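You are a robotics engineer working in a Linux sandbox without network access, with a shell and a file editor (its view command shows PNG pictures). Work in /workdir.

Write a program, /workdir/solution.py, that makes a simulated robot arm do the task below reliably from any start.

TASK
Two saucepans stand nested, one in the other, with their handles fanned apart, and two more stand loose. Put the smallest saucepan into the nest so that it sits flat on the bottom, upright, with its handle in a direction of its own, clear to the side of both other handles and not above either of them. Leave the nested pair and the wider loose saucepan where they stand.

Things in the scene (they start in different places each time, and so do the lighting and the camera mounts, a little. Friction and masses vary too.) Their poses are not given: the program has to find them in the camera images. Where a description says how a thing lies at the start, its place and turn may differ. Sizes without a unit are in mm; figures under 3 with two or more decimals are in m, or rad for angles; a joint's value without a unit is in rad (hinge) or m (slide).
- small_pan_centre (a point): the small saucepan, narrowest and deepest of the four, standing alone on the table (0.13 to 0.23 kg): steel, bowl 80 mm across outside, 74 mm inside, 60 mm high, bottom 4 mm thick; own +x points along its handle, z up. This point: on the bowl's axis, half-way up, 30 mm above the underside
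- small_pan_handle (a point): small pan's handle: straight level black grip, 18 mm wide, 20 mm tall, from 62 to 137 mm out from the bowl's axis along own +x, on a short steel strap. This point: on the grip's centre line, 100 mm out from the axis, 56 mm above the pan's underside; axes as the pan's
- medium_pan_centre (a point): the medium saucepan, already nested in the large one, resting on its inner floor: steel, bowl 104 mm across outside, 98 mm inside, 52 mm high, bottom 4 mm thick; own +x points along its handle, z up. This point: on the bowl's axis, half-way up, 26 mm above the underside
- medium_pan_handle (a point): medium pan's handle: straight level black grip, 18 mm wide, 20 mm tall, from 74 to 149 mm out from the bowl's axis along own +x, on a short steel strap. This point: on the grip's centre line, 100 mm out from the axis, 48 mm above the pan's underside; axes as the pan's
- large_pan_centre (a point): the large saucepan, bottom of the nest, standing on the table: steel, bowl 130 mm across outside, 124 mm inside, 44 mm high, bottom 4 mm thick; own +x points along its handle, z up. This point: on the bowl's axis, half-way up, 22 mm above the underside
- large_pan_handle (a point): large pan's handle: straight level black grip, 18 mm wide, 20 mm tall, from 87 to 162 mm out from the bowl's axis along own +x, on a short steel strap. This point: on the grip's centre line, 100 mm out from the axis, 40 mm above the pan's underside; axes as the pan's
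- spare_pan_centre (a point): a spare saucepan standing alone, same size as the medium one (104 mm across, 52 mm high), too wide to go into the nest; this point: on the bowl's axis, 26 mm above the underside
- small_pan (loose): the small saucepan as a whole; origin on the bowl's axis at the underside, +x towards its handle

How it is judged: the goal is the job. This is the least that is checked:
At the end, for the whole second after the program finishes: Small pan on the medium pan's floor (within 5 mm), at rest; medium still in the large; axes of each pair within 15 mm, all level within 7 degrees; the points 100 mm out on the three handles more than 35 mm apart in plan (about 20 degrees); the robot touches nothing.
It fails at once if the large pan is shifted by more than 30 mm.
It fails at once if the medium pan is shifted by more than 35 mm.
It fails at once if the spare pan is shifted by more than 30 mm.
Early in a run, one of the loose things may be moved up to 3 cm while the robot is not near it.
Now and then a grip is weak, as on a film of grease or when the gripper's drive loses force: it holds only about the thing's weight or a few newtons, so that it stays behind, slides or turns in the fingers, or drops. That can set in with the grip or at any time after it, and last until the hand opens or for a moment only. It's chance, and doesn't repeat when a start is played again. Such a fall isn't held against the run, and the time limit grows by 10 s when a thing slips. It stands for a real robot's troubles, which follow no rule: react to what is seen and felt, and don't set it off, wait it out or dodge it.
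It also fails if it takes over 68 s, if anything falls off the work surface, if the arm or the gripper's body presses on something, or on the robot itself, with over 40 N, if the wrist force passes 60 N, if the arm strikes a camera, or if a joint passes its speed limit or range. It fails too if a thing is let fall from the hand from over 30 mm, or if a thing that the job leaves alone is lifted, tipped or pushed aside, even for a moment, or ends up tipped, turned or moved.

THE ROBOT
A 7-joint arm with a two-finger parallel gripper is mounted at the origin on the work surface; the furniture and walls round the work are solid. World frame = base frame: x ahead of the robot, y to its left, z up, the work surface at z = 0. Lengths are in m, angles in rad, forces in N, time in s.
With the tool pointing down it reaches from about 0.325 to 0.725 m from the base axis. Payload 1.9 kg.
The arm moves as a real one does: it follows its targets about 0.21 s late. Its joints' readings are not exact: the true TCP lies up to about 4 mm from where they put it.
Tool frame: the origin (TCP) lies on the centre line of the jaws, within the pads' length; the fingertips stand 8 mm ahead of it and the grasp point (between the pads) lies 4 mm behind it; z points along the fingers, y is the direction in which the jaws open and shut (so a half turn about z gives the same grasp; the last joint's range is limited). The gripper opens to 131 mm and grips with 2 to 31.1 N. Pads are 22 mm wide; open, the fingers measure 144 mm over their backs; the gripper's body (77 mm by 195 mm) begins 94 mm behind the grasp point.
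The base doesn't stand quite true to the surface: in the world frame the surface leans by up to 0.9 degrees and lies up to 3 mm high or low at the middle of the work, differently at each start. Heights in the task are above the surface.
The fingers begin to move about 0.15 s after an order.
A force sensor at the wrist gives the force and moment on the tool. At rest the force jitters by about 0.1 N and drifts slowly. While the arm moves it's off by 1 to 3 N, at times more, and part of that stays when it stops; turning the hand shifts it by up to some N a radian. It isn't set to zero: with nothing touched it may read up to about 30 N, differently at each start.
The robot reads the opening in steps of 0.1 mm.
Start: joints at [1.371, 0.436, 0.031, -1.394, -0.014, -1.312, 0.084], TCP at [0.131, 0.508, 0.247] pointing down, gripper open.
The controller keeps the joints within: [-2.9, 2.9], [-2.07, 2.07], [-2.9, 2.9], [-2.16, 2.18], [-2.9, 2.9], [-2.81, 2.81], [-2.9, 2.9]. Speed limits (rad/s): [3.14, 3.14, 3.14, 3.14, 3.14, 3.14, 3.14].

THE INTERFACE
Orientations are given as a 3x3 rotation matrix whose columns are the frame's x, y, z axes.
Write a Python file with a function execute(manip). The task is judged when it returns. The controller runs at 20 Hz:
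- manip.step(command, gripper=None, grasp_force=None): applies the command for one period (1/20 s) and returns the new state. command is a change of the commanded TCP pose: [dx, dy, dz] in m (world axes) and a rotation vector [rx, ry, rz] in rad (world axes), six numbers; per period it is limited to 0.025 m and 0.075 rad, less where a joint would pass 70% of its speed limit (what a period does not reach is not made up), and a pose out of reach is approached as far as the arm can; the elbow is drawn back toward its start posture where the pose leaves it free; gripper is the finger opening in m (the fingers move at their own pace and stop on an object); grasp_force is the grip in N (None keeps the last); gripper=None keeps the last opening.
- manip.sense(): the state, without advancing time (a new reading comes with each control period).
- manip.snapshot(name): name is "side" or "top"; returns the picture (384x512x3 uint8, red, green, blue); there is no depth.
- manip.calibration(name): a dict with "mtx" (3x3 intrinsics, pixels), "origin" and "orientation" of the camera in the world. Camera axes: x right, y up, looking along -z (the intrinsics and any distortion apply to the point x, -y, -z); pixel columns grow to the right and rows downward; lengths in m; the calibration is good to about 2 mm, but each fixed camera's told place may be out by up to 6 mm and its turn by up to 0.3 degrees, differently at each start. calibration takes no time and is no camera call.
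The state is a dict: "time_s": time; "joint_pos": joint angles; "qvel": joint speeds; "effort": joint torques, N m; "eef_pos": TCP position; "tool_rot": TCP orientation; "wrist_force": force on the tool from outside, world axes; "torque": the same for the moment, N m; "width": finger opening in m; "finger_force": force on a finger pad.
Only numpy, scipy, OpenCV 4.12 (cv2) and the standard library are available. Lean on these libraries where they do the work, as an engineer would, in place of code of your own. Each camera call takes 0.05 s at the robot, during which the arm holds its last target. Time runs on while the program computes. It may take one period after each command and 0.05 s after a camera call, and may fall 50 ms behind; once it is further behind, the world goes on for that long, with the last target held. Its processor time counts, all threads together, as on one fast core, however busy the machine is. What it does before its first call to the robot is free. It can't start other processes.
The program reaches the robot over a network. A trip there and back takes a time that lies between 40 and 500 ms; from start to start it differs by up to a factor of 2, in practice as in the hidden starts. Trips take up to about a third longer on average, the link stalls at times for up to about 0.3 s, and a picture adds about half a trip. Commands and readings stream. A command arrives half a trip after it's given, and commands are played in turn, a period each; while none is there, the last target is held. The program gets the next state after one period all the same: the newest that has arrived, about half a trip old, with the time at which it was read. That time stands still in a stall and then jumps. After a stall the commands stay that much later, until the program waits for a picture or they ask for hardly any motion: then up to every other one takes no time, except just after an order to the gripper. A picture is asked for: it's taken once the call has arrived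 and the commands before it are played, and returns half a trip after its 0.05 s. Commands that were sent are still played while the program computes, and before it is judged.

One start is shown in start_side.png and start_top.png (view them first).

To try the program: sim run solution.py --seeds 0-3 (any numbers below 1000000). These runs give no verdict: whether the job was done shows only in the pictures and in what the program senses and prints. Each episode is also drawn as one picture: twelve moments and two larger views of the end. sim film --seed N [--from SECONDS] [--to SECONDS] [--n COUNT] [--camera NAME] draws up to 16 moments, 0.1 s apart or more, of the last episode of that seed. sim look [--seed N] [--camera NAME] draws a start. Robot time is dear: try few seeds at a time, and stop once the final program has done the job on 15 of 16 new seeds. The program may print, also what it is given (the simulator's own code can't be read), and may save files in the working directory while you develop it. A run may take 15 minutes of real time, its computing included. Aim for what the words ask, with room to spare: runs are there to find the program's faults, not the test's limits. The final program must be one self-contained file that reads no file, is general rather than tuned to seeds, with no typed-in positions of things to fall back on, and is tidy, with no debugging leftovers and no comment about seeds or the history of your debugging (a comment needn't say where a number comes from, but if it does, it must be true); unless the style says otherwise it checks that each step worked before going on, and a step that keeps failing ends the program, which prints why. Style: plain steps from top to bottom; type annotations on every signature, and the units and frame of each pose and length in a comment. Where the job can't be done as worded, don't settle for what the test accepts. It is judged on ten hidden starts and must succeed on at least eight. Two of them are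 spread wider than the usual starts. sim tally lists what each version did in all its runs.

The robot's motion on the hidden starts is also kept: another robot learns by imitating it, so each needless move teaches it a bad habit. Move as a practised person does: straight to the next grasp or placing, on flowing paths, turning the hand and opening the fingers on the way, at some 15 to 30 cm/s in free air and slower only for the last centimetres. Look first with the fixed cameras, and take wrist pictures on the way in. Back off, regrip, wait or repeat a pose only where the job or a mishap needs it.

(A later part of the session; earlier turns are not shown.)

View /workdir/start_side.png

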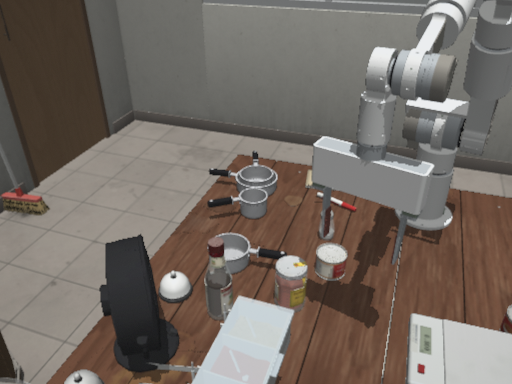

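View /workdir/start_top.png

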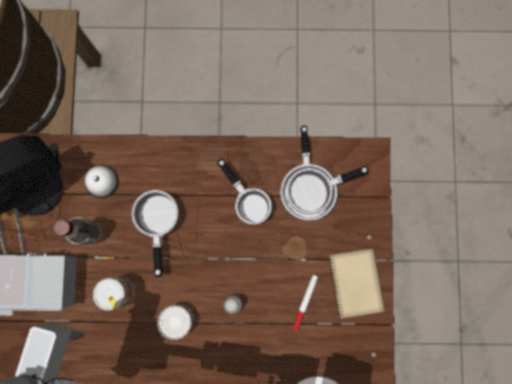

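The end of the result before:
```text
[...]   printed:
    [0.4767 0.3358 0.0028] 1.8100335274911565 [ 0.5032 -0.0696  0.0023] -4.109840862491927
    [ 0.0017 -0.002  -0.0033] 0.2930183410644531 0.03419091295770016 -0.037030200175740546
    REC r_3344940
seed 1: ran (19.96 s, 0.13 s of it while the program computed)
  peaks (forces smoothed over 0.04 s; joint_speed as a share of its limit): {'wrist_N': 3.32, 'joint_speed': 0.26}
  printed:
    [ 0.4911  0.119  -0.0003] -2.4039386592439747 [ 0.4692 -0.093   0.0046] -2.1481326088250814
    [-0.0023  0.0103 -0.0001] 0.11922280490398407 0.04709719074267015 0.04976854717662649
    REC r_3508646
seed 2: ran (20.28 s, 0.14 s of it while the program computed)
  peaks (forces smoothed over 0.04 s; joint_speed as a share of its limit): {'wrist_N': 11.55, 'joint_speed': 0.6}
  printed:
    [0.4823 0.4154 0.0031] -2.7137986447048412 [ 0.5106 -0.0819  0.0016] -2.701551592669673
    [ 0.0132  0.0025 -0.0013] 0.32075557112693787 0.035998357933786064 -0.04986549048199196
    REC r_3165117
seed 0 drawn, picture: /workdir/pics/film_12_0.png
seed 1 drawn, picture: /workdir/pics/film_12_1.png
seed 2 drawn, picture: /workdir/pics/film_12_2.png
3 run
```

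```bash
cd /workdir; ls data; cat > show.py <<'E'
import pickle,sys,cv2,numpy as np
rows=[]
for s in sys.argv[1:]:
    d=pickle.load(open(f'data/run{s}.pkl','rb'))
    for cam,sl in (('side',np.s_[80:310,150:380]),('top',np.s_[40:370,100:430])):
        rows.append([cv2.putText(cv2.resize(p[sl][...,::-1],(400,400),interpolation=cv2.INTER_CUBIC),f"{s} {st['time_s']:.1f}",(5,20),0,.6,(0,255,0),2) for n,p,st,_ in d['pics'] if n==cam][1:])
w=max(map(len,rows))
cv2.imwrite('m1.png',np.vstack([np.hstack(r+[np.zeros((400,400,3),np.uint8)]*(w-len(r))) for r in rows]))
E
python3 show.py 0 1 2; python3 -c "import matplotlib"
```

View /workdir/m1.png

View /workdir/pics/film_12_2.png

```text
run0.pkl
run1.pkl
run2.pkl
s0.pkl
s1.pkl
s2.pkl
s20.pkl
s23.pkl
s25.pkl
s3.pkl
s52.pkl
s8.pkl
Traceback (most recent call last):
  File "<string>", line 1, in <module>
    import matplotlib
ModuleNotFoundError: No module named 'matplotlib'
```

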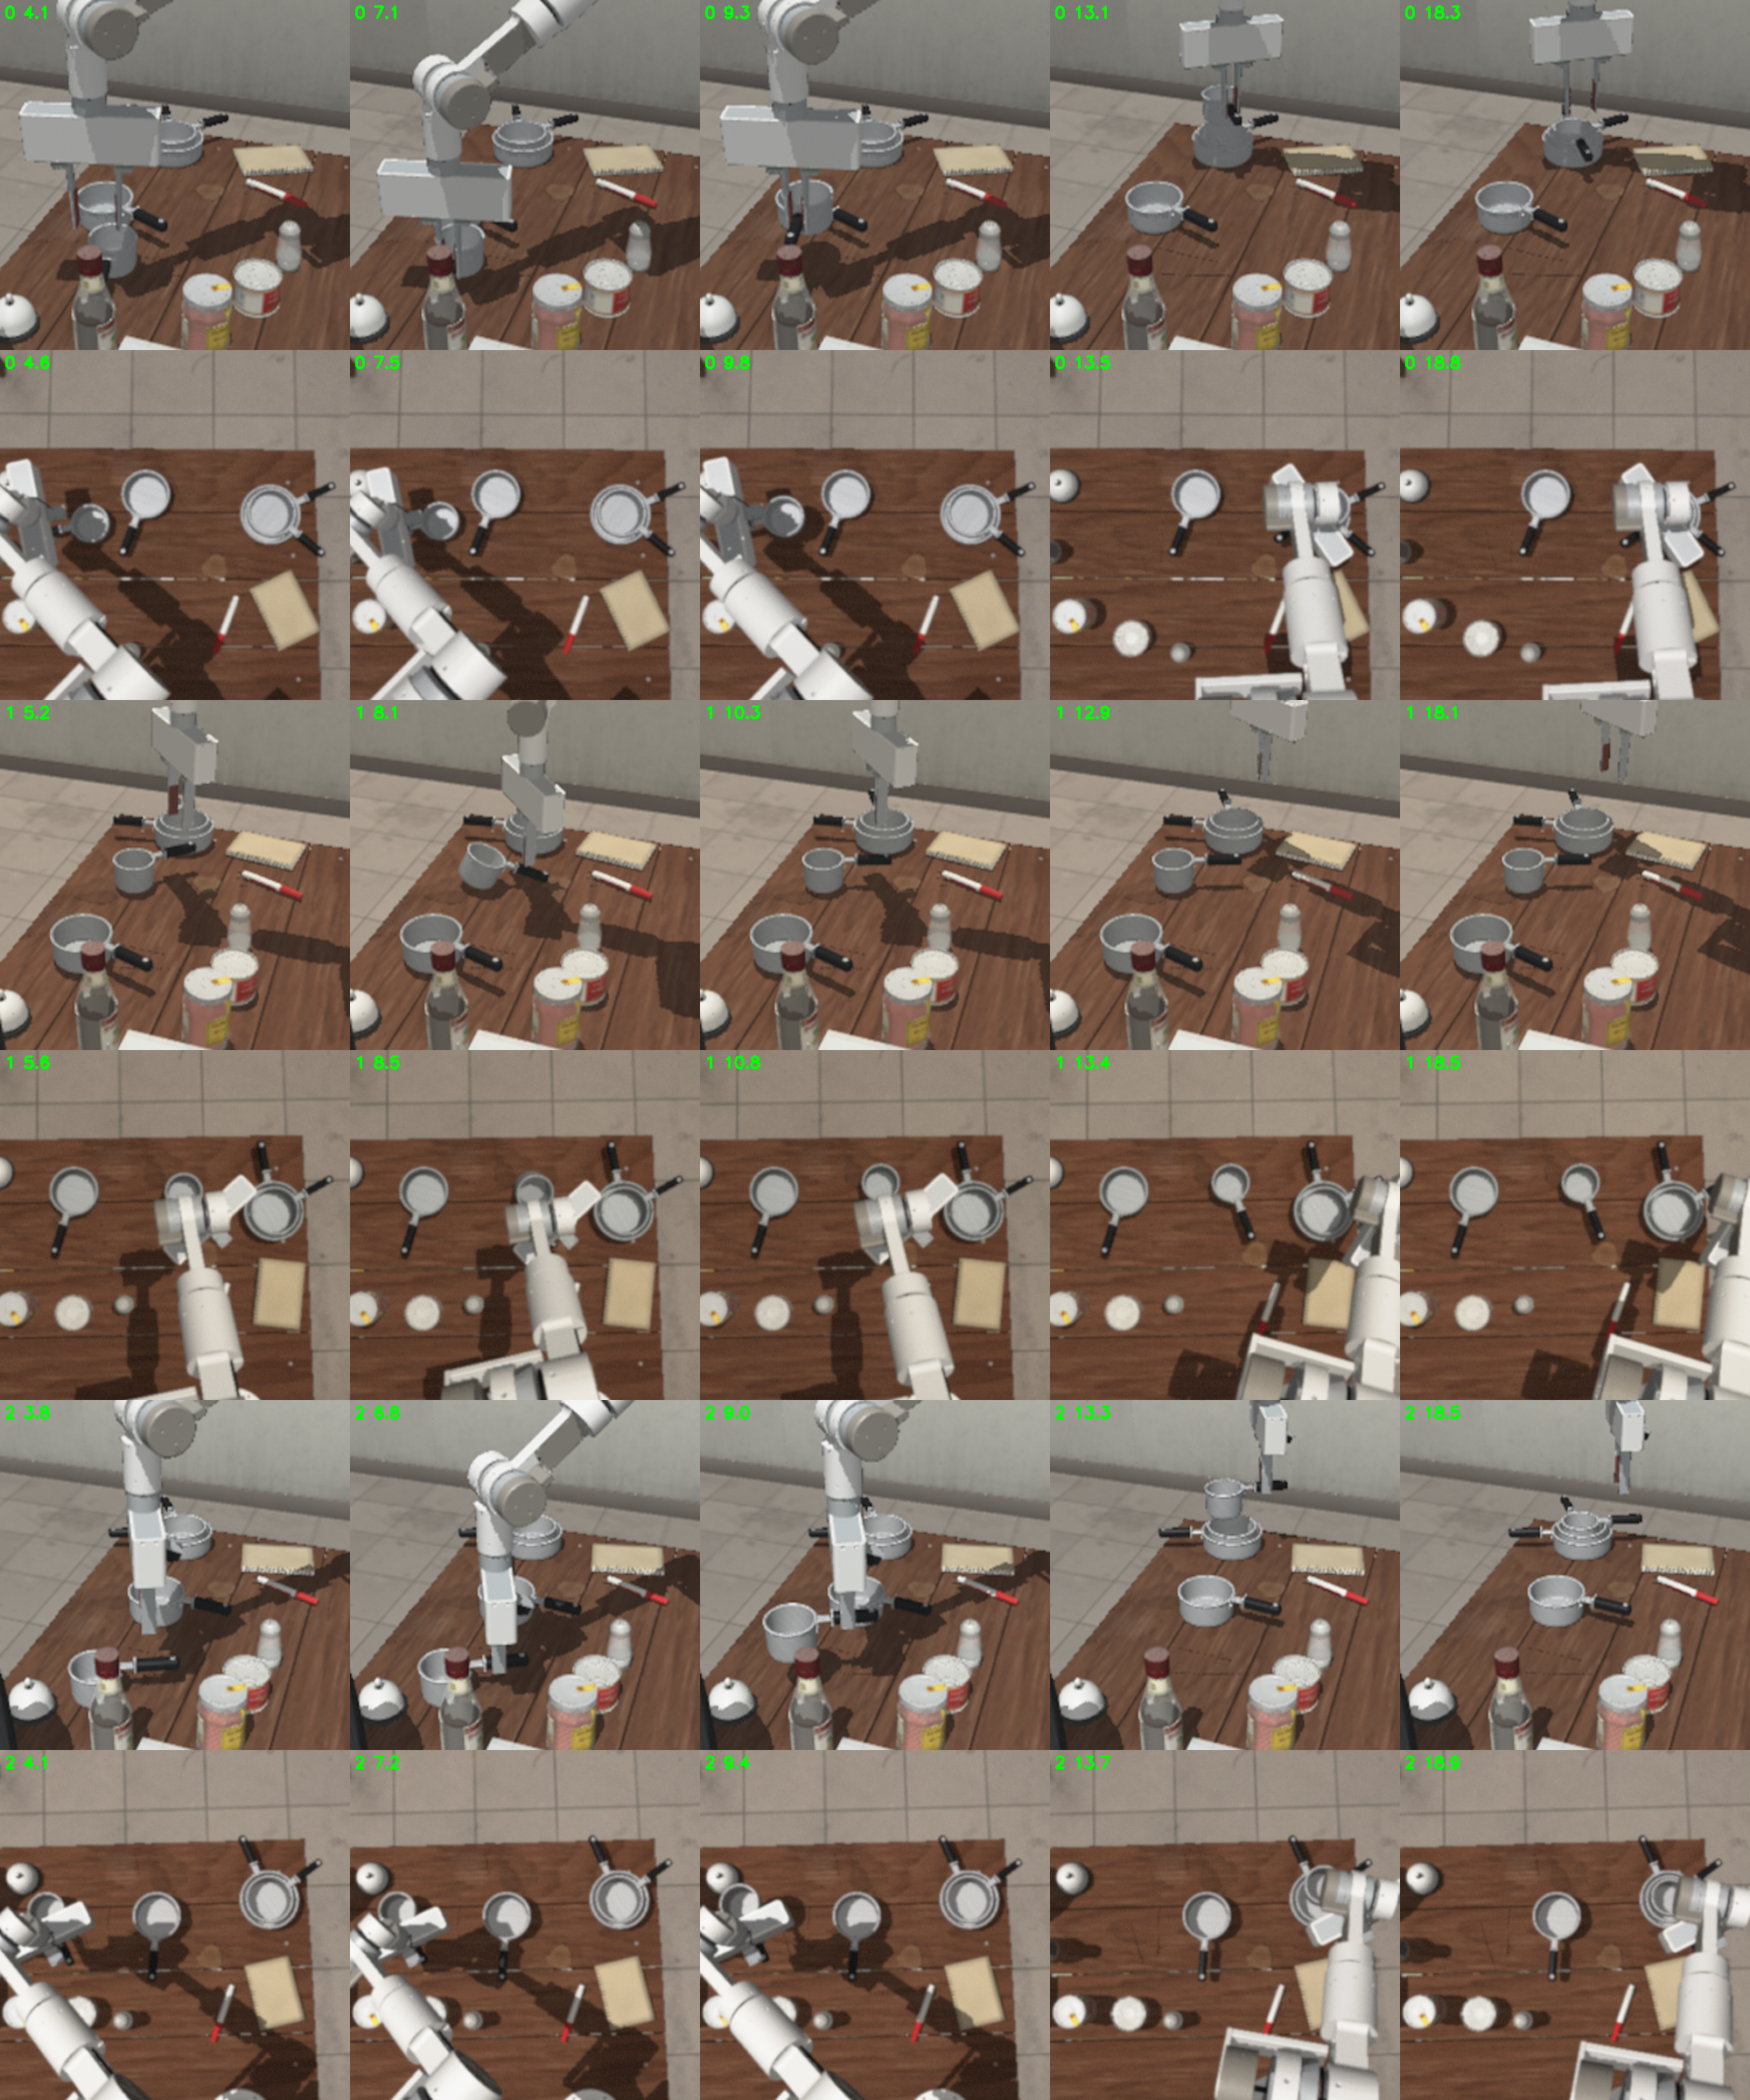

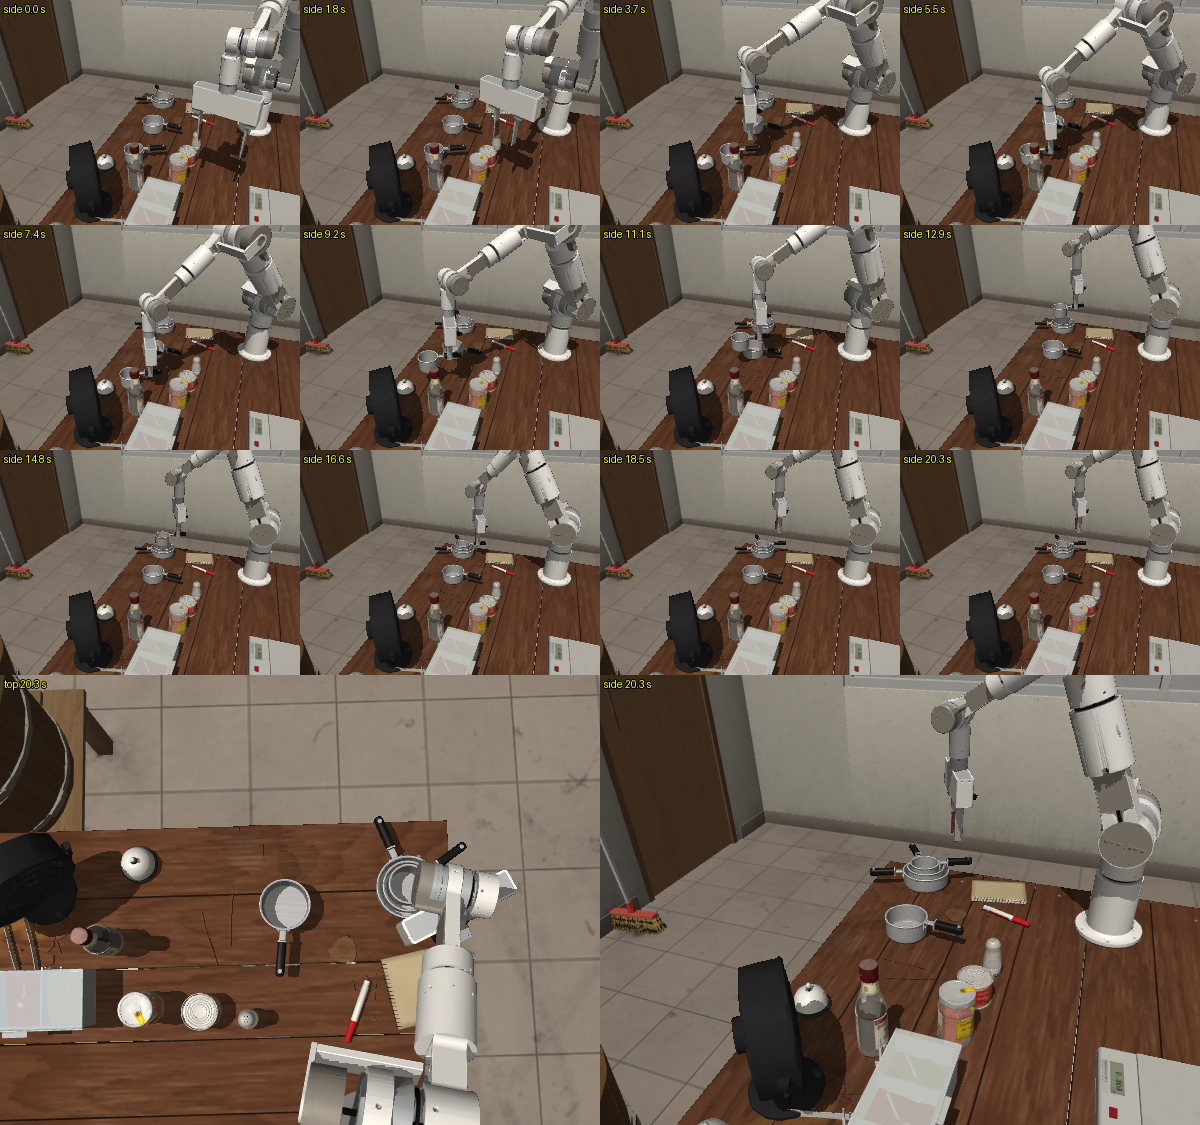

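```bash
cd /workdir; cat > lg.py <<'E'
import pickle,sys,numpy as np
d=pickle.load(open(f'data/run{sys.argv[1]}.pkl','rb'))
a,b,k=float(sys.argv[2]),float(sys.argv[3]),int(sys.argv[4])
c=np.array(d['pics'][1][2]['eef_pos'])
f=lambda v,p,w=7:' '.join(f'{x:{w}.{p}f}' for x in v)
for i,(u,g,s) in enumerate(d['log']):
    c=c+u[:3]
    if a<=s['time_s']<=b and (i%k==0 or g is not None): print(f"{s['time_s']:5.2f}",f(s['eef_pos']*1e3,1,6),'|',f((c-s['eef_pos'])*1e3,1,5),'|F',f(s['wrist_force'],1,5),'|T',f(s['tool_rot'].T@s['torque'],3,6),f"| {s['width']*1e3:.1f} {s['finger_force']:.1f}",g if g is not None else '')
E
python3 lg.py 2 3 18 2; python3 lg.py 0 4 17 3
```

```text
 3.05  406.3  385.1  224.4 |   5.1  -2.1 -63.2 |F  -0.1  -2.8  -8.3 |T  0.129  0.041  0.017 | 60.0 0.0 
 3.17  410.1  383.7  223.3 |   1.2  -0.7 -84.5 |F  -0.3  -2.5  -8.1 |T  0.115 -0.016  0.024 | 60.0 0.0 
 3.28  412.3  384.1  214.8 |  -1.0  -1.1 -89.0 |F  -0.0  -2.4  -8.0 |T  0.144  0.027  0.021 | 60.0 0.0 
 4.17  412.7  382.9  124.8 |  -1.3   0.1  -1.2 |F  -0.5  -2.5  -8.4 |T  0.135  0.028 -0.002 | 60.0 0.0 
 4.33  412.6  382.8  124.5 |  -1.3   0.2  -5.1 |F  -0.1  -2.4  -8.3 |T  0.131  0.021  0.033 | 60.0 0.0 
 4.42  412.6  382.7  124.4 |  -1.3   0.3 -12.8 |F   0.1  -2.4  -8.0 |T  0.129  0.032  0.011 | 60.0 0.0 
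 4.53  412.6  382.7  124.3 |  -1.3   0.3 -23.2 |F  -0.2  -2.2  -8.0 |T  0.128  0.029  0.008 | 60.0 0.0 
 4.63  412.8  382.8  123.1 |  -1.4   0.2 -33.9 |F  -0.2  -2.3  -8.0 |T  0.130  0.038 -0.005 | 60.0 0.0 
 4.72  412.8  382.8  120.1 |  -1.5   0.2 -43.0 |F   0.1  -2.5  -7.8 |T  0.149  0.027  0.020 | 60.0 0.0 
 4.73  412.8  382.8  119.3 |  -1.5   0.2 -52.7 |F   0.2  -2.3  -7.7 |T  0.131  0.032  0.003 | 60.0 0.0 
 4.90  412.7  382.8  106.2 |  -1.4   0.2 -47.4 |F  -0.4  -2.4  -8.4 |T  0.126  0.031  0.021 | 60.0 0.0 
 5.03  411.9  382.1   94.1 |  -0.6   0.9 -39.4 |F  -0.8  -2.3  -9.5 |T  0.149  0.016  0.009 | 60.0 0.0 
 5.13  412.9  382.8   90.6 |  -1.5   0.2 -36.5 |F  -0.4  -2.6  -8.1 |T  0.141  0.033  0.018 | 60.0 0.0 
 5.23  413.1  383.0   83.4 |  -1.8  -0.1 -29.3 |F  -0.2  -2.1  -8.4 |T  0.143  0.026  0.020 | 60.0 0.0 
 5.28  412.7  382.8   78.3 |  -1.4   0.2 -24.2 |F  -0.3  -2.3  -8.3 |T  0.150  0.033  0.010 | 60.0 0.0 0.0
 5.33  412.5  382.7   74.2 |  -1.1   0.3 -20.1 |F  -0.1  -2.2  -8.6 |T  0.135  0.018  0.010 | 60.0 0.0 
 5.42  412.4  382.6   66.1 |  -1.1   0.4 -12.0 |F  -0.8  -1.8  -8.5 |T  0.140  0.032  0.016 | 60.0 0.0 
 5.53  412.3  382.4   59.2 |  -1.0   0.6  -5.1 |F  -0.9  -2.2  -8.7 |T  0.123  0.027  0.033 | 60.0 0.0 
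 5.62  412.5  382.5   56.3 |  -1.1   0.5  -2.2 |F  -0.3  -2.3  -8.5 |T  0.136  0.034  0.009 | 60.0 0.0 
 5.69  412.7  382.7   55.6 |  -1.3   0.3  -1.4 |F  -0.2  -2.2  -8.4 |T  0.136  0.031  0.012 | 60.0 0.0 
 5.79  412.7  382.8   55.0 |  -1.4   0.2  -0.9 |F  -0.3  -2.3  -8.4 |T  0.137  0.016  0.025 | 57.6 0.0 
 5.92  412.6  382.6   54.3 |  -1.3   0.4  -0.2 |F  -0.7  -2.4  -8.1 |T  0.128  0.021  0.010 | 33.3 0.0 
 6.03  412.5  382.9   54.0 |  -1.1   0.1   0.1 |F  -0.2  -2.2  -7.7 |T  0.125  0.056  0.010 | 18.3 29.7 
 6.13  412.6  382.8   54.0 |  -1.3   0.2   0.1 |F  -0.3  -2.0  -8.0 |T  0.256  0.059 -0.008 | 18.3 29.7 
 6.22  412.6  382.8   54.0 |  -1.2   0.2   0.1 |F  -0.1  -2.1  -8.2 |T  0.235  0.088  0.005 | 18.3 29.7 
 7.28  412.6  382.4   54.3 |  -1.3   0.6   2.6 |F  -0.5  -2.4  -8.1 |T  0.110  0.048  0.059 | 17.9 12.3 
 7.37  412.6  382.4   54.3 |  -1.3   0.6  10.4 |F  -0.5  -2.2  -8.5 |T  0.145  0.053  0.029 | 17.9 12.3 
 7.47  412.7  382.4   54.3 |  -1.3   0.6  22.4 |F  -0.6  -2.3  -8.4 |T  0.155  0.030  0.022 | 17.9 12.3 
 7.58  412.7  382.4   54.5 |  -1.4   0.6  36.8 |F   0.1  -2.0  -9.0 |T  0.171  0.099  0.033 | 17.9 12.3 
 7.67  411.8  381.8   56.7 |  -0.5   1.2  50.3 |F  -0.0  -2.6  -9.6 |T  0.152  0.045  0.021 | 17.9 12.3 
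 7.78  411.1  381.6   62.7 |   0.2   1.4  58.9 |F  -0.7  -1.8 -11.0 |T  0.149 -0.113  0.008 | 17.8 31.0 
 7.88  412.1  382.2   73.9 |  -0.7   0.8  59.7 |F  -0.5  -2.7 -10.1 |T  0.146 -0.075  0.016 | 17.8 31.0 
 7.97  412.5  382.5   87.4 |  -1.1   0.5  54.0 |F  -0.6  -2.4  -9.9 |T  0.168 -0.080  0.021 | 17.8 31.0 
 8.03  412.6  382.7   95.9 |  -1.3   0.3  48.2 |F  -0.5  -1.9  -9.9 |T  0.150 -0.073  0.005 | 17.8 31.0 
 8.17  413.1  383.0  114.2 |  -1.8  -0.0  29.9 |F   0.1  -2.7  -9.8 |T  0.151 -0.069  0.018 | 17.8 31.0 
 8.25  412.6  382.7  123.0 |  -1.2   0.3  21.1 |F  -0.4  -2.1 -10.1 |T  0.143 -0.106  0.017 | 17.8 31.0 
 8.38  412.9  382.9  135.0 |  -1.5   0.1   9.1 |F  -0.4  -2.2  -9.8 |T  0.135 -0.076  0.008 | 17.8 31.0 
 8.47  412.8  382.8  140.4 |  -1.5   0.2   3.7 |F   0.2  -2.6  -9.5 |T  0.136 -0.083  0.007 | 17.8 31.0 
 8.57  412.5  382.6  142.3 |  -1.2   0.4   1.8 |F  -0.3  -2.4 -10.1 |T  0.139 -0.091  0.012 | 17.8 31.0 
 9.52  412.7  382.8  144.4 |  -1.3  -1.1  -0.3 |F  -0.3  -2.4 -10.0 |T  0.149 -0.095  0.027 | 17.8 31.0 
 9.62  412.6  382.7  144.3 |  -1.0  -4.8  -0.3 |F  -0.3  -2.4 -10.1 |T  0.138 -0.086  0.014 | 17.8 31.0 
 9.62  412.6  382.7  144.3 |  -0.6 -11.1  -0.4 |F  -0.3  -2.4 -10.1 |T  0.138 -0.086  0.014 | 17.8 31.0 
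 9.82  412.5  382.5  144.2 |   0.0 -19.6  -0.4 |F  -0.4  -2.2 -10.4 |T  0.163 -0.078 -0.002 | 17.8 31.0 
 9.86  412.4  382.1  144.2 |   0.8 -30.4  -0.6 |F  -0.2  -2.3 -10.2 |T  0.143 -0.083  0.010 | 17.8 31.0 
10.00  412.5  381.0  144.2 |   1.4 -42.6  -0.8 |F  -0.4  -2.0  -9.9 |T  0.171 -0.075  0.021 | 17.8 31.0 
10.11  412.6  378.0  144.1 |   2.2 -55.1  -0.9 |F  -0.2  -2.3 -10.2 |T  0.161 -0.077  0.013 | 17.8 31.0 
10.21  412.8  372.8  144.0 |   3.0 -67.3  -1.1 |F  -0.5  -2.0 -10.0 |T  0.175 -0.066  0.000 | 17.8 31.0 
10.30  413.5  365.4  144.1 |   3.4 -79.0  -1.4 |F   0.1  -2.3 -10.3 |T  0.168 -0.078  0.006 | 17.8 31.0 
10.38  414.2  357.0  144.1 |   3.9 -91.3  -1.7 |F  -0.5  -1.7  -9.7 |T  0.166 -0.082  0.018 | 17.8 31.0 
10.52  415.3  340.6  143.9 |   4.1 -97.0  -1.9 |F   0.0  -1.7 -10.0 |T  0.160 -0.067  0.026 | 17.8 31.0 
10.60  416.1  328.4  143.8 |   4.6 -108.0  -2.1 |F  -0.4  -1.9 -10.0 |T  0.175 -0.089  0.014 | 17.8 31.0 
10.72  417.4  309.1  143.6 |   4.7 -112.7  -2.3 |F  -0.1  -1.3 -10.0 |T  0.158 -0.079  0.021 | 17.8 31.0 
10.82  418.6  290.6  143.5 |   4.9 -118.9  -2.6 |F  -0.3  -2.5  -9.7 |T  0.147 -0.080  0.016 | 17.8 31.0 
10.85  419.0  284.0  143.5 |   5.9 -137.5  -2.9 |F  -0.5  -2.4  -9.8 |T  0.154 -0.073  0.008 | 17.8 31.0 
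11.01  421.2  250.7  143.2 |   5.2 -129.4  -3.0 |F  -0.1  -2.3  -9.6 |T  0.148 -0.084  0.030 | 17.8 31.0 
11.10  422.5  230.0  143.0 |   5.4 -133.8  -3.2 |F  -1.2  -2.0  -9.9 |T  0.152 -0.087  0.007 | 17.8 31.0 
11.18  423.6  212.4  142.9 |   5.7 -140.9  -3.4 |F  -0.5  -1.9  -9.9 |T  0.143 -0.085  0.005 | 17.8 31.0 
11.32  425.7  178.0  142.5 |   4.9 -130.6  -3.4 |F  -0.9  -2.2  -9.8 |T  0.145 -0.083  0.020 | 17.8 31.0 
11.42  427.2  153.2  142.2 |   4.8 -128.9  -3.5 |F   0.3  -2.0  -9.6 |T  0.146 -0.086  0.016 | 17.8 31.0 
11.49  428.3  134.4  142.0 |   5.0 -132.2  -3.6 |F  -0.5  -2.3 -10.4 |T  0.136 -0.083  0.009 | 17.8 31.0 
11.58  429.7  111.4  141.7 |   4.8 -129.9  -3.6 |F   0.2  -2.5 -10.7 |T  0.145 -0.088  0.018 | 17.8 31.0 
11.72  431.5   78.4  141.2 |   4.1 -116.0  -3.4 |F   0.1  -1.5  -9.6 |T  0.146 -0.089  0.018 | 17.8 31.0 
11.82  432.8   54.3  140.9 |   3.7 -109.3  -3.3 |F  -0.1  -2.6  -9.5 |T  0.143 -0.092  0.020 | 17.8 31.0 
11.92  434.1   31.0  140.5 |   3.4 -101.4  -3.3 |F  -0.1  -2.1  -9.8 |T  0.133 -0.091  0.009 | 17.8 31.0 
12.01  435.1   10.5  140.7 |   3.2 -94.3  -3.6 |F  -0.3  -2.5  -9.4 |T  0.136 -0.072  0.017 | 17.8 31.0 
12.11  435.7  -10.7  140.1 |   3.2 -84.2  -3.1 |F  -0.4  -2.2 -10.4 |T  0.130 -0.091  0.014 | 17.8 31.0 
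12.22  437.1  -31.9  139.8 |   2.3 -71.8  -3.0 |F   0.6  -2.5  -9.7 |T  0.115 -0.088  0.002 | 17.8 31.0 
12.31  437.8  -48.3  139.5 |   1.9 -61.6  -2.8 |F   0.1  -2.5 -10.0 |T  0.121 -0.092  0.006 | 17.8 31.0 
12.42  438.7  -65.8  139.2 |   1.3 -48.0  -2.6 |F  -0.3  -2.1  -9.7 |T  0.138 -0.095  0.018 | 17.8 31.0 
12.52  439.2  -80.1  139.0 |   0.9 -34.9  -2.4 |F   0.1  -3.2 -10.3 |T  0.131 -0.089  0.010 | 17.8 31.0 
12.61  439.7  -91.1  138.8 |   0.4 -24.0  -2.2 |F  -0.3  -3.0 -10.0 |T  0.109 -0.113  0.012 | 17.8 31.0 
12.72  440.4 -100.6  137.9 |  -0.3 -14.5  -1.3 |F   0.1  -2.5  -9.7 |T  0.138 -0.097  0.011 | 17.8 31.0 
12.80  440.7 -106.3  137.4 |  -0.7  -8.8  -0.8 |F  -0.1  -2.1  -9.9 |T  0.133 -0.091  0.021 | 17.8 31.0 
13.78  441.4 -115.4  136.8 |  -2.9   0.0  -1.8 |F  -0.0  -2.0  -9.9 |T  0.148 -0.085  0.011 | 17.8 31.0 
13.88  441.3 -115.4  136.8 |  -6.7  -0.7  -5.8 |F  -0.1  -2.1 -10.1 |T  0.157 -0.084  0.004 | 17.8 31.0 
13.99  441.3 -115.4  136.8 | -11.1  -1.5 -10.5 |F  -0.1  -2.1 -10.0 |T  0.142 -0.100  0.024 | 17.8 31.0 
14.08  441.0 -115.4  136.6 | -13.7  -2.1 -13.4 |F  -0.1  -2.1 -10.0 |T  0.139 -0.076  0.020 | 17.8 31.0 
14.17  440.6 -115.5  136.0 | -13.7  -2.0 -13.6 |F   0.4  -2.3  -9.6 |T  0.127 -0.076  0.013 | 17.8 31.0 
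14.23  439.5 -115.8  134.8 | -12.6  -1.8 -16.0 |F  -0.1  -2.1  -9.8 |T  0.129 -0.058  0.004 | 17.8 31.0 
14.34  435.8 -116.5  131.1 |  -8.9  -1.0 -19.2 |F   0.0  -2.0 -10.4 |T  0.138 -0.072  0.021 | 17.8 31.0 
14.50  430.4 -117.6  125.7 |  -3.5   0.0 -22.8 |F  -0.4  -2.5 -10.1 |T  0.169 -0.098  0.017 | 17.8 31.0 
14.60  429.2 -117.9  123.8 |  -2.3   0.4 -31.0 |F  -0.3  -2.1  -9.8 |T  0.138 -0.083  0.013 | 17.8 31.0 
14.68  429.2 -118.0  122.0 |  -2.3   0.5 -38.9 |F  -0.2  -2.3  -9.5 |T  0.132 -0.084  0.012 | 17.8 31.0 
14.73  429.2 -118.0  119.9 |  -2.3   0.5 -44.8 |F  -0.3  -2.2  -9.4 |T  0.126 -0.074  0.003 | 17.8 31.0 
14.89  428.6 -117.9  108.5 |  -1.7   0.4 -38.8 |F  -0.2  -2.0  -9.8 |T  0.155 -0.088  0.009 | 17.8 31.0 
14.95  428.5 -117.9  103.3 |  -1.6   0.3 -35.4 |F  -0.7  -2.5  -9.7 |T  0.137 -0.074  0.002 | 17.8 31.0 
15.09  428.2 -117.8   89.8 |  -1.3   0.3 -23.9 |F  -1.1  -1.9  -9.8 |T  0.134 -0.082  0.011 | 17.8 31.0 
15.19  428.1 -117.8   81.2 |  -1.2   0.3 -17.3 |F  -0.3  -1.8 -10.3 |T  0.133 -0.085  0.016 | 17.8 31.0 
15.27  428.0 -117.8   76.0 |  -1.1   0.3 -14.1 |F  -0.6  -2.3 -10.3 |T  0.140 -0.098  0.014 | 17.8 31.0 
15.40  428.1 -117.9   70.4 |  -1.2   0.3 -10.5 |F  -0.2  -2.3  -9.6 |T  0.162 -0.093  0.028 | 17.8 31.0 
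15.47  428.3 -117.9   68.8 |  -1.4   0.4 -10.9 |F  -0.4  -2.3  -9.5 |T  0.139 -0.085  0.015 | 17.8 31.0 
15.59  428.3 -117.9   66.1 |  -1.5   0.4 -10.2 |F  -0.4  -2.2  -9.7 |T  0.154 -0.088  0.009 | 17.8 31.0 
15.70  428.3 -117.9   63.8 |  -1.4   0.4  -9.9 |F  -0.2  -2.3  -9.6 |T  0.129 -0.077  0.009 | 17.8 31.0 
15.79  428.3 -117.9   61.9 |  -1.4   0.4  -9.0 |F  -0.5  -2.1  -9.6 |T  0.130 -0.084  0.014 | 17.8 31.0 
15.87  428.2 -117.9   60.3 |  -1.3   0.3  -7.5 |F  -0.4  -1.8  -9.6 |T  0.137 -0.094  0.017 | 17.8 31.0 
16.00  428.8 -118.2   58.4 |  -1.9   0.7  -5.5 |F  -1.4  -2.4  -5.5 |T  0.348  0.149 -0.019 | 17.8 31.0 
16.10  429.4 -118.6   57.1 |  -2.5   1.1  -4.2 |F  -1.9  -2.5  -2.1 |T  0.429  0.148 -0.053 | 17.8 31.0 
16.18  428.7 -119.0   56.1 |  -1.9   1.5  -3.1 |F  -2.8  -2.5   1.0 |T  0.528 -0.013 -0.074 | 17.8 31.0 
16.29  429.0 -119.1   55.5 |  -2.1   1.6  -1.4 |F  -2.6  -2.6   1.5 |T  0.476 -0.030 -0.050 | 17.8 31.0 
16.40  429.0 -119.1   55.4 |  -2.1   1.6   0.4 |F  -2.9  -2.5   2.4 |T  0.534 -0.040 -0.068 | 17.8 31.0 
16.48  429.0 -119.1   55.4 |  -2.1   1.6   1.9 |F  -2.9  -2.5   2.7 |T  0.561 -0.037 -0.081 | 17.8 31.0 
16.60  429.0 -119.2   55.3 |  -2.1   1.6   2.6 |F  -3.0  -2.5   2.5 |T  0.522 -0.019 -0.065 | 17.8 31.0 
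16.65  429.0 -119.2   55.3 |  -2.1   1.6   2.6 |F  -3.0  -2.5   2.6 |T  0.531 -0.009 -0.052 | 17.8 31.0 0.05
16.69  429.1 -119.1   55.4 |  -2.2   1.6   2.5 |F  -2.4  -2.7   1.1 |T  0.447  0.040 -0.050 | 17.8 31.0 
16.79  429.1 -118.8   55.7 |  -2.2   1.3   2.2 |F  -0.5  -3.1  -4.1 |T  0.114  0.119  0.040 | 17.8 31.0 
16.79  429.1 -118.8   55.7 |  -2.2   1.3   2.2 |F  -0.5  -3.1  -4.1 |T  0.114  0.119  0.040 | 17.8 31.0 
16.99  427.2 -117.4   56.3 |  -0.3  -0.1   1.6 |F  -0.0  -2.4  -9.7 |T  0.147 -0.045  0.018 | 17.8 31.0 
17.07  427.5 -117.5   56.9 |  -0.6   0.0   1.0 |F   0.1  -2.3  -8.3 |T  0.144  0.027  0.009 | 25.1 0.0 
17.16  427.8 -117.7   57.5 |  -0.9   0.2   0.4 |F  -0.4  -2.3  -8.5 |T  0.136  0.021  0.001 | 41.1 0.0 
17.27  427.9 -117.7   57.7 |  -1.0   0.2   0.1 |F  -0.3  -2.3  -8.6 |T  0.127  0.027  0.021 | 49.2 0.0 
17.38  428.0 -117.8   57.9 |  -1.1   0.3   7.1 |F  -0.4  -2.2  -8.6 |T  0.136  0.015  0.006 | 50.0 0.0 
17.49  428.1 -117.8   58.0 |  -1.2   0.3  26.2 |F  -0.3  -2.3  -8.7 |T  0.131  0.035  0.014 | 50.0 0.0 
17.58  428.1 -117.9   58.0 |  -1.2   0.3  51.3 |F  -0.3  -2.4  -8.5 |T  0.141  0.029  0.015 | 50.0 0.0 
17.69  427.8 -117.8   58.3 |  -0.9   0.3  74.0 |F  -0.3  -2.4  -8.8 |T  0.120  0.034  0.023 | 50.0 0.0 
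17.78  427.2 -117.6   62.4 |  -0.3   0.0  83.7 |F  -0.8  -2.2  -9.5 |T  0.135  0.030  0.008 | 50.0 0.0 
17.88  427.6 -117.6   75.2 |  -0.7   0.1  72.7 |F  -0.3  -2.3  -9.3 |T  0.149  0.016  0.028 | 50.0 0.0 
17.93  428.0 -117.7   84.4 |  -1.1   0.2  63.4 |F  -0.6  -2.7  -8.9 |T  0.135  0.027  0.010 | 50.0 0.0 
 4.73  459.5  411.4  124.2 |  -1.3   0.3  -5.0 |F   2.8   5.8  -9.8 |T -0.228  0.138  0.085 | 60.0 0.0 
 4.90  459.5  411.3  124.0 |  -1.3   0.3 -17.7 |F   2.8   6.0 -10.0 |T -0.212  0.153  0.057 | 60.0 0.0 
 5.05  459.6  411.4  123.4 |  -1.4   0.2 -34.6 |F   2.7   5.8  -9.6 |T -0.220  0.126  0.057 | 60.0 0.0 
 5.16  459.7  411.5  120.0 |  -1.5   0.1 -48.7 |F   2.2   5.6 -10.0 |T -0.218  0.166  0.062 | 60.0 0.0 
 5.36  459.5  411.4  105.4 |  -1.3   0.2 -46.9 |F   2.8   6.0  -9.3 |T -0.241  0.161  0.064 | 60.0 0.0 
 5.51  459.2  411.5   89.3 |  -1.1   0.2 -35.5 |F   2.6   5.5  -9.6 |T -0.221  0.136  0.060 | 60.0 0.0 
 5.66  459.2  411.3   72.9 |  -1.0   0.3 -19.1 |F   3.1   6.0  -9.8 |T -0.242  0.150  0.071 | 60.0 0.0 
 5.69  459.2  411.3   69.7 |  -1.0   0.4 -15.9 |F   2.9   5.9  -9.6 |T -0.214  0.155  0.065 | 60.0 0.0 0.0
 5.80  459.1  411.2   61.4 |  -0.9   0.5  -7.6 |F   2.9   6.0 -10.1 |T -0.211  0.167  0.062 | 60.0 0.0 
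 5.94  459.3  411.3   56.2 |  -1.2   0.4  -2.4 |F   3.0   5.8 -10.0 |T -0.229  0.141  0.057 | 60.0 0.0 
 6.10  459.6  411.4   54.8 |  -1.4   0.2  -1.0 |F   2.8   6.3  -9.8 |T -0.218  0.145  0.067 | 60.0 0.0 
 6.25  459.6  411.4   54.4 |  -1.4   0.3  -0.6 |F   2.8   6.0  -9.9 |T -0.225  0.156  0.069 | 40.1 0.0 
 6.40  459.5  411.2   54.1 |  -1.3   0.4  -0.3 |F   3.4   5.4 -10.1 |T -0.346  0.072 -0.039 | 18.0 30.2 
 6.56  459.7  411.3   54.2 |  -1.5   0.3  -0.4 |F   2.6   5.8  -9.5 |T -0.219  0.192  0.038 | 18.0 30.3 
 7.55  459.6  411.4   54.1 |  -1.4   0.3   0.4 |F   3.3   6.5  -8.3 |T -0.366  0.198  0.028 | 18.0 30.2 
 7.71  459.6  411.4   54.1 |  -1.4   0.3  10.3 |F   3.4   6.5  -8.3 |T -0.410  0.205  0.022 | 18.0 30.2 
 7.85  459.5  411.3   54.0 |  -1.3   0.3  29.4 |F   3.3   6.4  -8.4 |T -0.374  0.208  0.022 | 18.0 30.2 
 8.01  458.3  410.4   54.3 |  -0.1   1.2  52.4 |F   3.1   6.0 -11.1 |T -0.363  0.227  0.025 | 18.0 30.2 
 8.16  457.7  410.2   62.0 |   0.5   1.4  65.8 |F   2.5   5.9 -12.4 |T -0.231  0.307  0.073 | 18.0 30.3 
 8.29  458.7  411.1   77.5 |  -0.5   0.5  63.6 |F   3.2   5.9 -12.3 |T -0.237  0.273  0.068 | 18.0 30.3 
 8.46  459.4  411.6  101.8 |  -1.2   0.1  42.1 |F   2.6   6.0 -11.7 |T -0.242  0.271  0.039 | 18.0 30.3 
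 8.59  459.8  411.7  120.0 |  -1.6  -0.1  23.8 |F   2.9   5.9 -12.0 |T -0.256  0.278  0.069 | 18.0 30.3 
 8.72  459.6  411.5  132.5 |  -1.4   0.1  11.3 |F   3.0   5.7 -11.2 |T -0.234  0.270  0.045 | 18.0 30.3 
 8.88  459.5  411.4  141.2 |  -1.3   0.2   2.6 |F   2.7   6.0 -11.8 |T -0.233  0.278  0.062 | 18.0 30.3 
 9.91  459.4  411.3  144.0 |  -1.2  -3.1  -0.2 |F   2.7   5.7 -11.9 |T -0.230  0.276  0.063 | 18.0 30.3 
10.04  459.4  411.3  144.0 |  -1.2 -13.2  -0.4 |F   2.6   5.7 -11.7 |T -0.237  0.262  0.062 | 18.0 30.3 
10.21  459.5  411.2  144.2 |  -1.3 -29.6  -0.8 |F   2.7   6.0 -12.0 |T -0.212  0.271  0.067 | 18.0 30.3 
10.35  459.3  408.8  144.1 |  -1.0 -49.6  -1.1 |F   2.8   5.9 -12.0 |T -0.243  0.298  0.056 | 18.0 30.3 
10.43  459.0  404.9  143.8 |  -0.7 -73.2  -1.2 |F   2.9   6.4 -11.9 |T -0.219  0.316  0.065 | 18.0 30.3 
10.66  459.6  384.2  143.8 |  -1.2 -84.2  -1.7 |F   3.4   5.7 -11.5 |T -0.239  0.300  0.054 | 18.0 30.3 
10.79  459.9  366.0  143.7 |  -1.4 -100.8  -2.2 |F   1.9   5.4 -11.6 |T -0.255  0.292  0.050 | 18.0 30.3 
10.94  460.2  340.5  143.7 |  -1.7 -112.3  -2.7 |F   3.1   5.8 -12.0 |T -0.265  0.293  0.060 | 18.0 30.3 
11.11  460.6  306.9  143.5 |  -2.0 -116.4  -3.2 |F   2.7   5.6 -12.2 |T -0.247  0.273  0.058 | 18.0 30.3 
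11.26  460.9  273.0  143.3 |  -2.2 -119.8  -3.5 |F   2.4   5.5 -11.6 |T -0.246  0.281  0.059 | 18.0 30.3 
11.38  461.2  242.9  143.1 |  -2.4 -125.3  -3.8 |F   2.5   5.7 -11.9 |T -0.246  0.267  0.049 | 18.0 30.3 
11.56  461.4  199.4  142.6 |  -2.5 -114.7  -3.9 |F   2.3   5.7 -11.5 |T -0.259  0.259  0.075 | 18.0 30.3 
11.70  461.5  164.1  142.2 |  -2.6 -108.4  -3.9 |F   2.4   5.4 -11.6 |T -0.263  0.241  0.054 | 18.0 30.3 
11.85  461.5  128.1  141.7 |  -2.5 -96.5  -3.8 |F   2.3   5.4 -11.3 |T -0.261  0.231  0.047 | 18.0 30.3 
11.98  461.4   98.1  141.3 |  -2.4 -85.0  -3.7 |F   3.1   5.6 -11.6 |T -0.264  0.234  0.058 | 18.0 30.3 
12.15  461.2   64.4  140.8 |  -2.2 -63.7  -3.4 |F   3.4   5.6 -12.0 |T -0.267  0.206  0.044 | 18.0 30.3 
12.27  461.1   44.1  140.5 |  -2.1 -49.0  -3.1 |F   2.4   6.0 -12.0 |T -0.248  0.210  0.050 | 18.0 30.3 
12.44  460.9   19.6  140.1 |  -1.8 -24.9  -2.7 |F   2.2   6.2 -11.5 |T -0.261  0.211  0.043 | 18.0 30.3 
12.60  460.7    4.5  139.9 |  -1.7  -9.8  -2.6 |F   2.9   6.0 -11.6 |T -0.254  0.197  0.049 | 18.0 30.3 
13.64  460.2   -5.6  137.5 |  -1.4   0.6  -1.5 |F   2.6   5.7 -11.9 |T -0.259  0.211  0.041 | 18.0 30.3 
13.79  460.3   -5.6  137.5 |  -2.2   1.5  -7.0 |F   2.5   5.8 -11.8 |T -0.270  0.213  0.031 | 18.0 30.3 
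13.93  460.4   -5.7  137.4 |  -3.0   2.3 -11.4 |F   2.5   5.9 -11.6 |T -0.246  0.217  0.061 | 18.0 30.3 
14.05  461.1   -5.8  136.5 |  -3.8   2.6 -12.7 |F   2.6   6.1 -11.5 |T -0.291  0.180  0.037 | 18.0 30.3 
14.24  459.4   -4.7  130.6 |  -2.1   1.4 -15.8 |F   2.5   5.9 -11.7 |T -0.280  0.221  0.047 | 18.0 30.3 
14.37  458.9   -4.0  127.6 |  -1.5   0.8 -26.9 |F   2.5   5.9 -11.8 |T -0.270  0.223  0.028 | 18.0 30.3 
14.54  459.1   -3.7  123.7 |  -1.7   0.4 -37.8 |F   2.6   5.7 -11.5 |T -0.272  0.204  0.047 | 18.0 30.3 
14.62  459.0   -3.7  119.5 |  -1.6   0.4 -44.7 |F   2.6   5.6 -11.6 |T -0.286  0.228  0.036 | 18.0 30.3 
14.82  458.7   -3.6  103.5 |  -1.4   0.3 -32.8 |F   2.3   6.0 -11.5 |T -0.265  0.209  0.044 | 18.0 30.3 
14.99  458.5   -3.5   88.0 |  -1.2   0.2 -20.4 |F   2.5   5.9 -11.8 |T -0.265  0.232  0.039 | 18.0 30.3 
15.14  458.4   -3.5   77.3 |  -1.1   0.2 -12.6 |F   2.1   6.0 -12.1 |T -0.258  0.236  0.045 | 18.0 30.3 
15.25  458.5   -3.6   73.2 |  -1.2   0.4 -11.6 |F   2.7   6.0 -11.7 |T -0.288  0.216  0.028 | 18.0 30.3 
15.38  458.8   -3.6   70.1 |  -1.5   0.4 -11.4 |F   2.5   5.6 -11.8 |T -0.286  0.217  0.047 | 18.0 30.3 
15.57  458.7   -3.6   66.1 |  -1.4   0.3 -10.4 |F   2.6   5.5 -11.5 |T -0.278  0.221  0.024 | 18.0 30.3 
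15.72  458.7   -3.6   63.3 |  -1.4   0.3  -7.6 |F   3.0   5.9 -11.6 |T -0.295  0.232  0.052 | 18.0 30.3 
15.88  458.7   -3.6   60.3 |  -1.3   0.3  -4.6 |F   2.6   5.9 -11.6 |T -0.265  0.226  0.046 | 18.0 30.3 
16.04  459.3   -3.8   58.1 |  -2.0   0.6  -2.3 |F   2.0   6.0  -6.5 |T -0.163  0.172  0.066 | 18.0 30.3 
16.14  459.6   -3.9   57.8 |  -2.3   0.6  -0.0 |F   1.4   6.7  -3.5 |T -0.071  0.203  0.086 | 18.0 30.3 
16.34  459.7   -3.9   57.6 |  -2.4   0.6   2.5 |F   1.2   6.7  -2.2 |T -0.036  0.200  0.096 | 18.0 30.3 
16.48  459.7   -3.9   57.6 |  -2.4   0.6   3.1 |F   1.4   6.6  -2.5 |T -0.058  0.155  0.078 | 18.0 30.3 0.05
16.64  459.8   -4.2   57.9 |  -2.5   1.0   2.7 |F   3.2   5.8  -7.5 |T -0.367 -0.137  0.037 | 18.0 30.2 
16.77  458.2   -3.7   58.4 |  -0.8   0.4   2.3 |F   2.7   5.7 -10.1 |T -0.364  0.030  0.062 | 18.0 30.3 
16.93  457.5   -3.5   59.5 |  -0.1   0.2   1.2 |F   2.5   5.9 -10.1 |T -0.260  0.128  0.073 | 18.7 0.0
```

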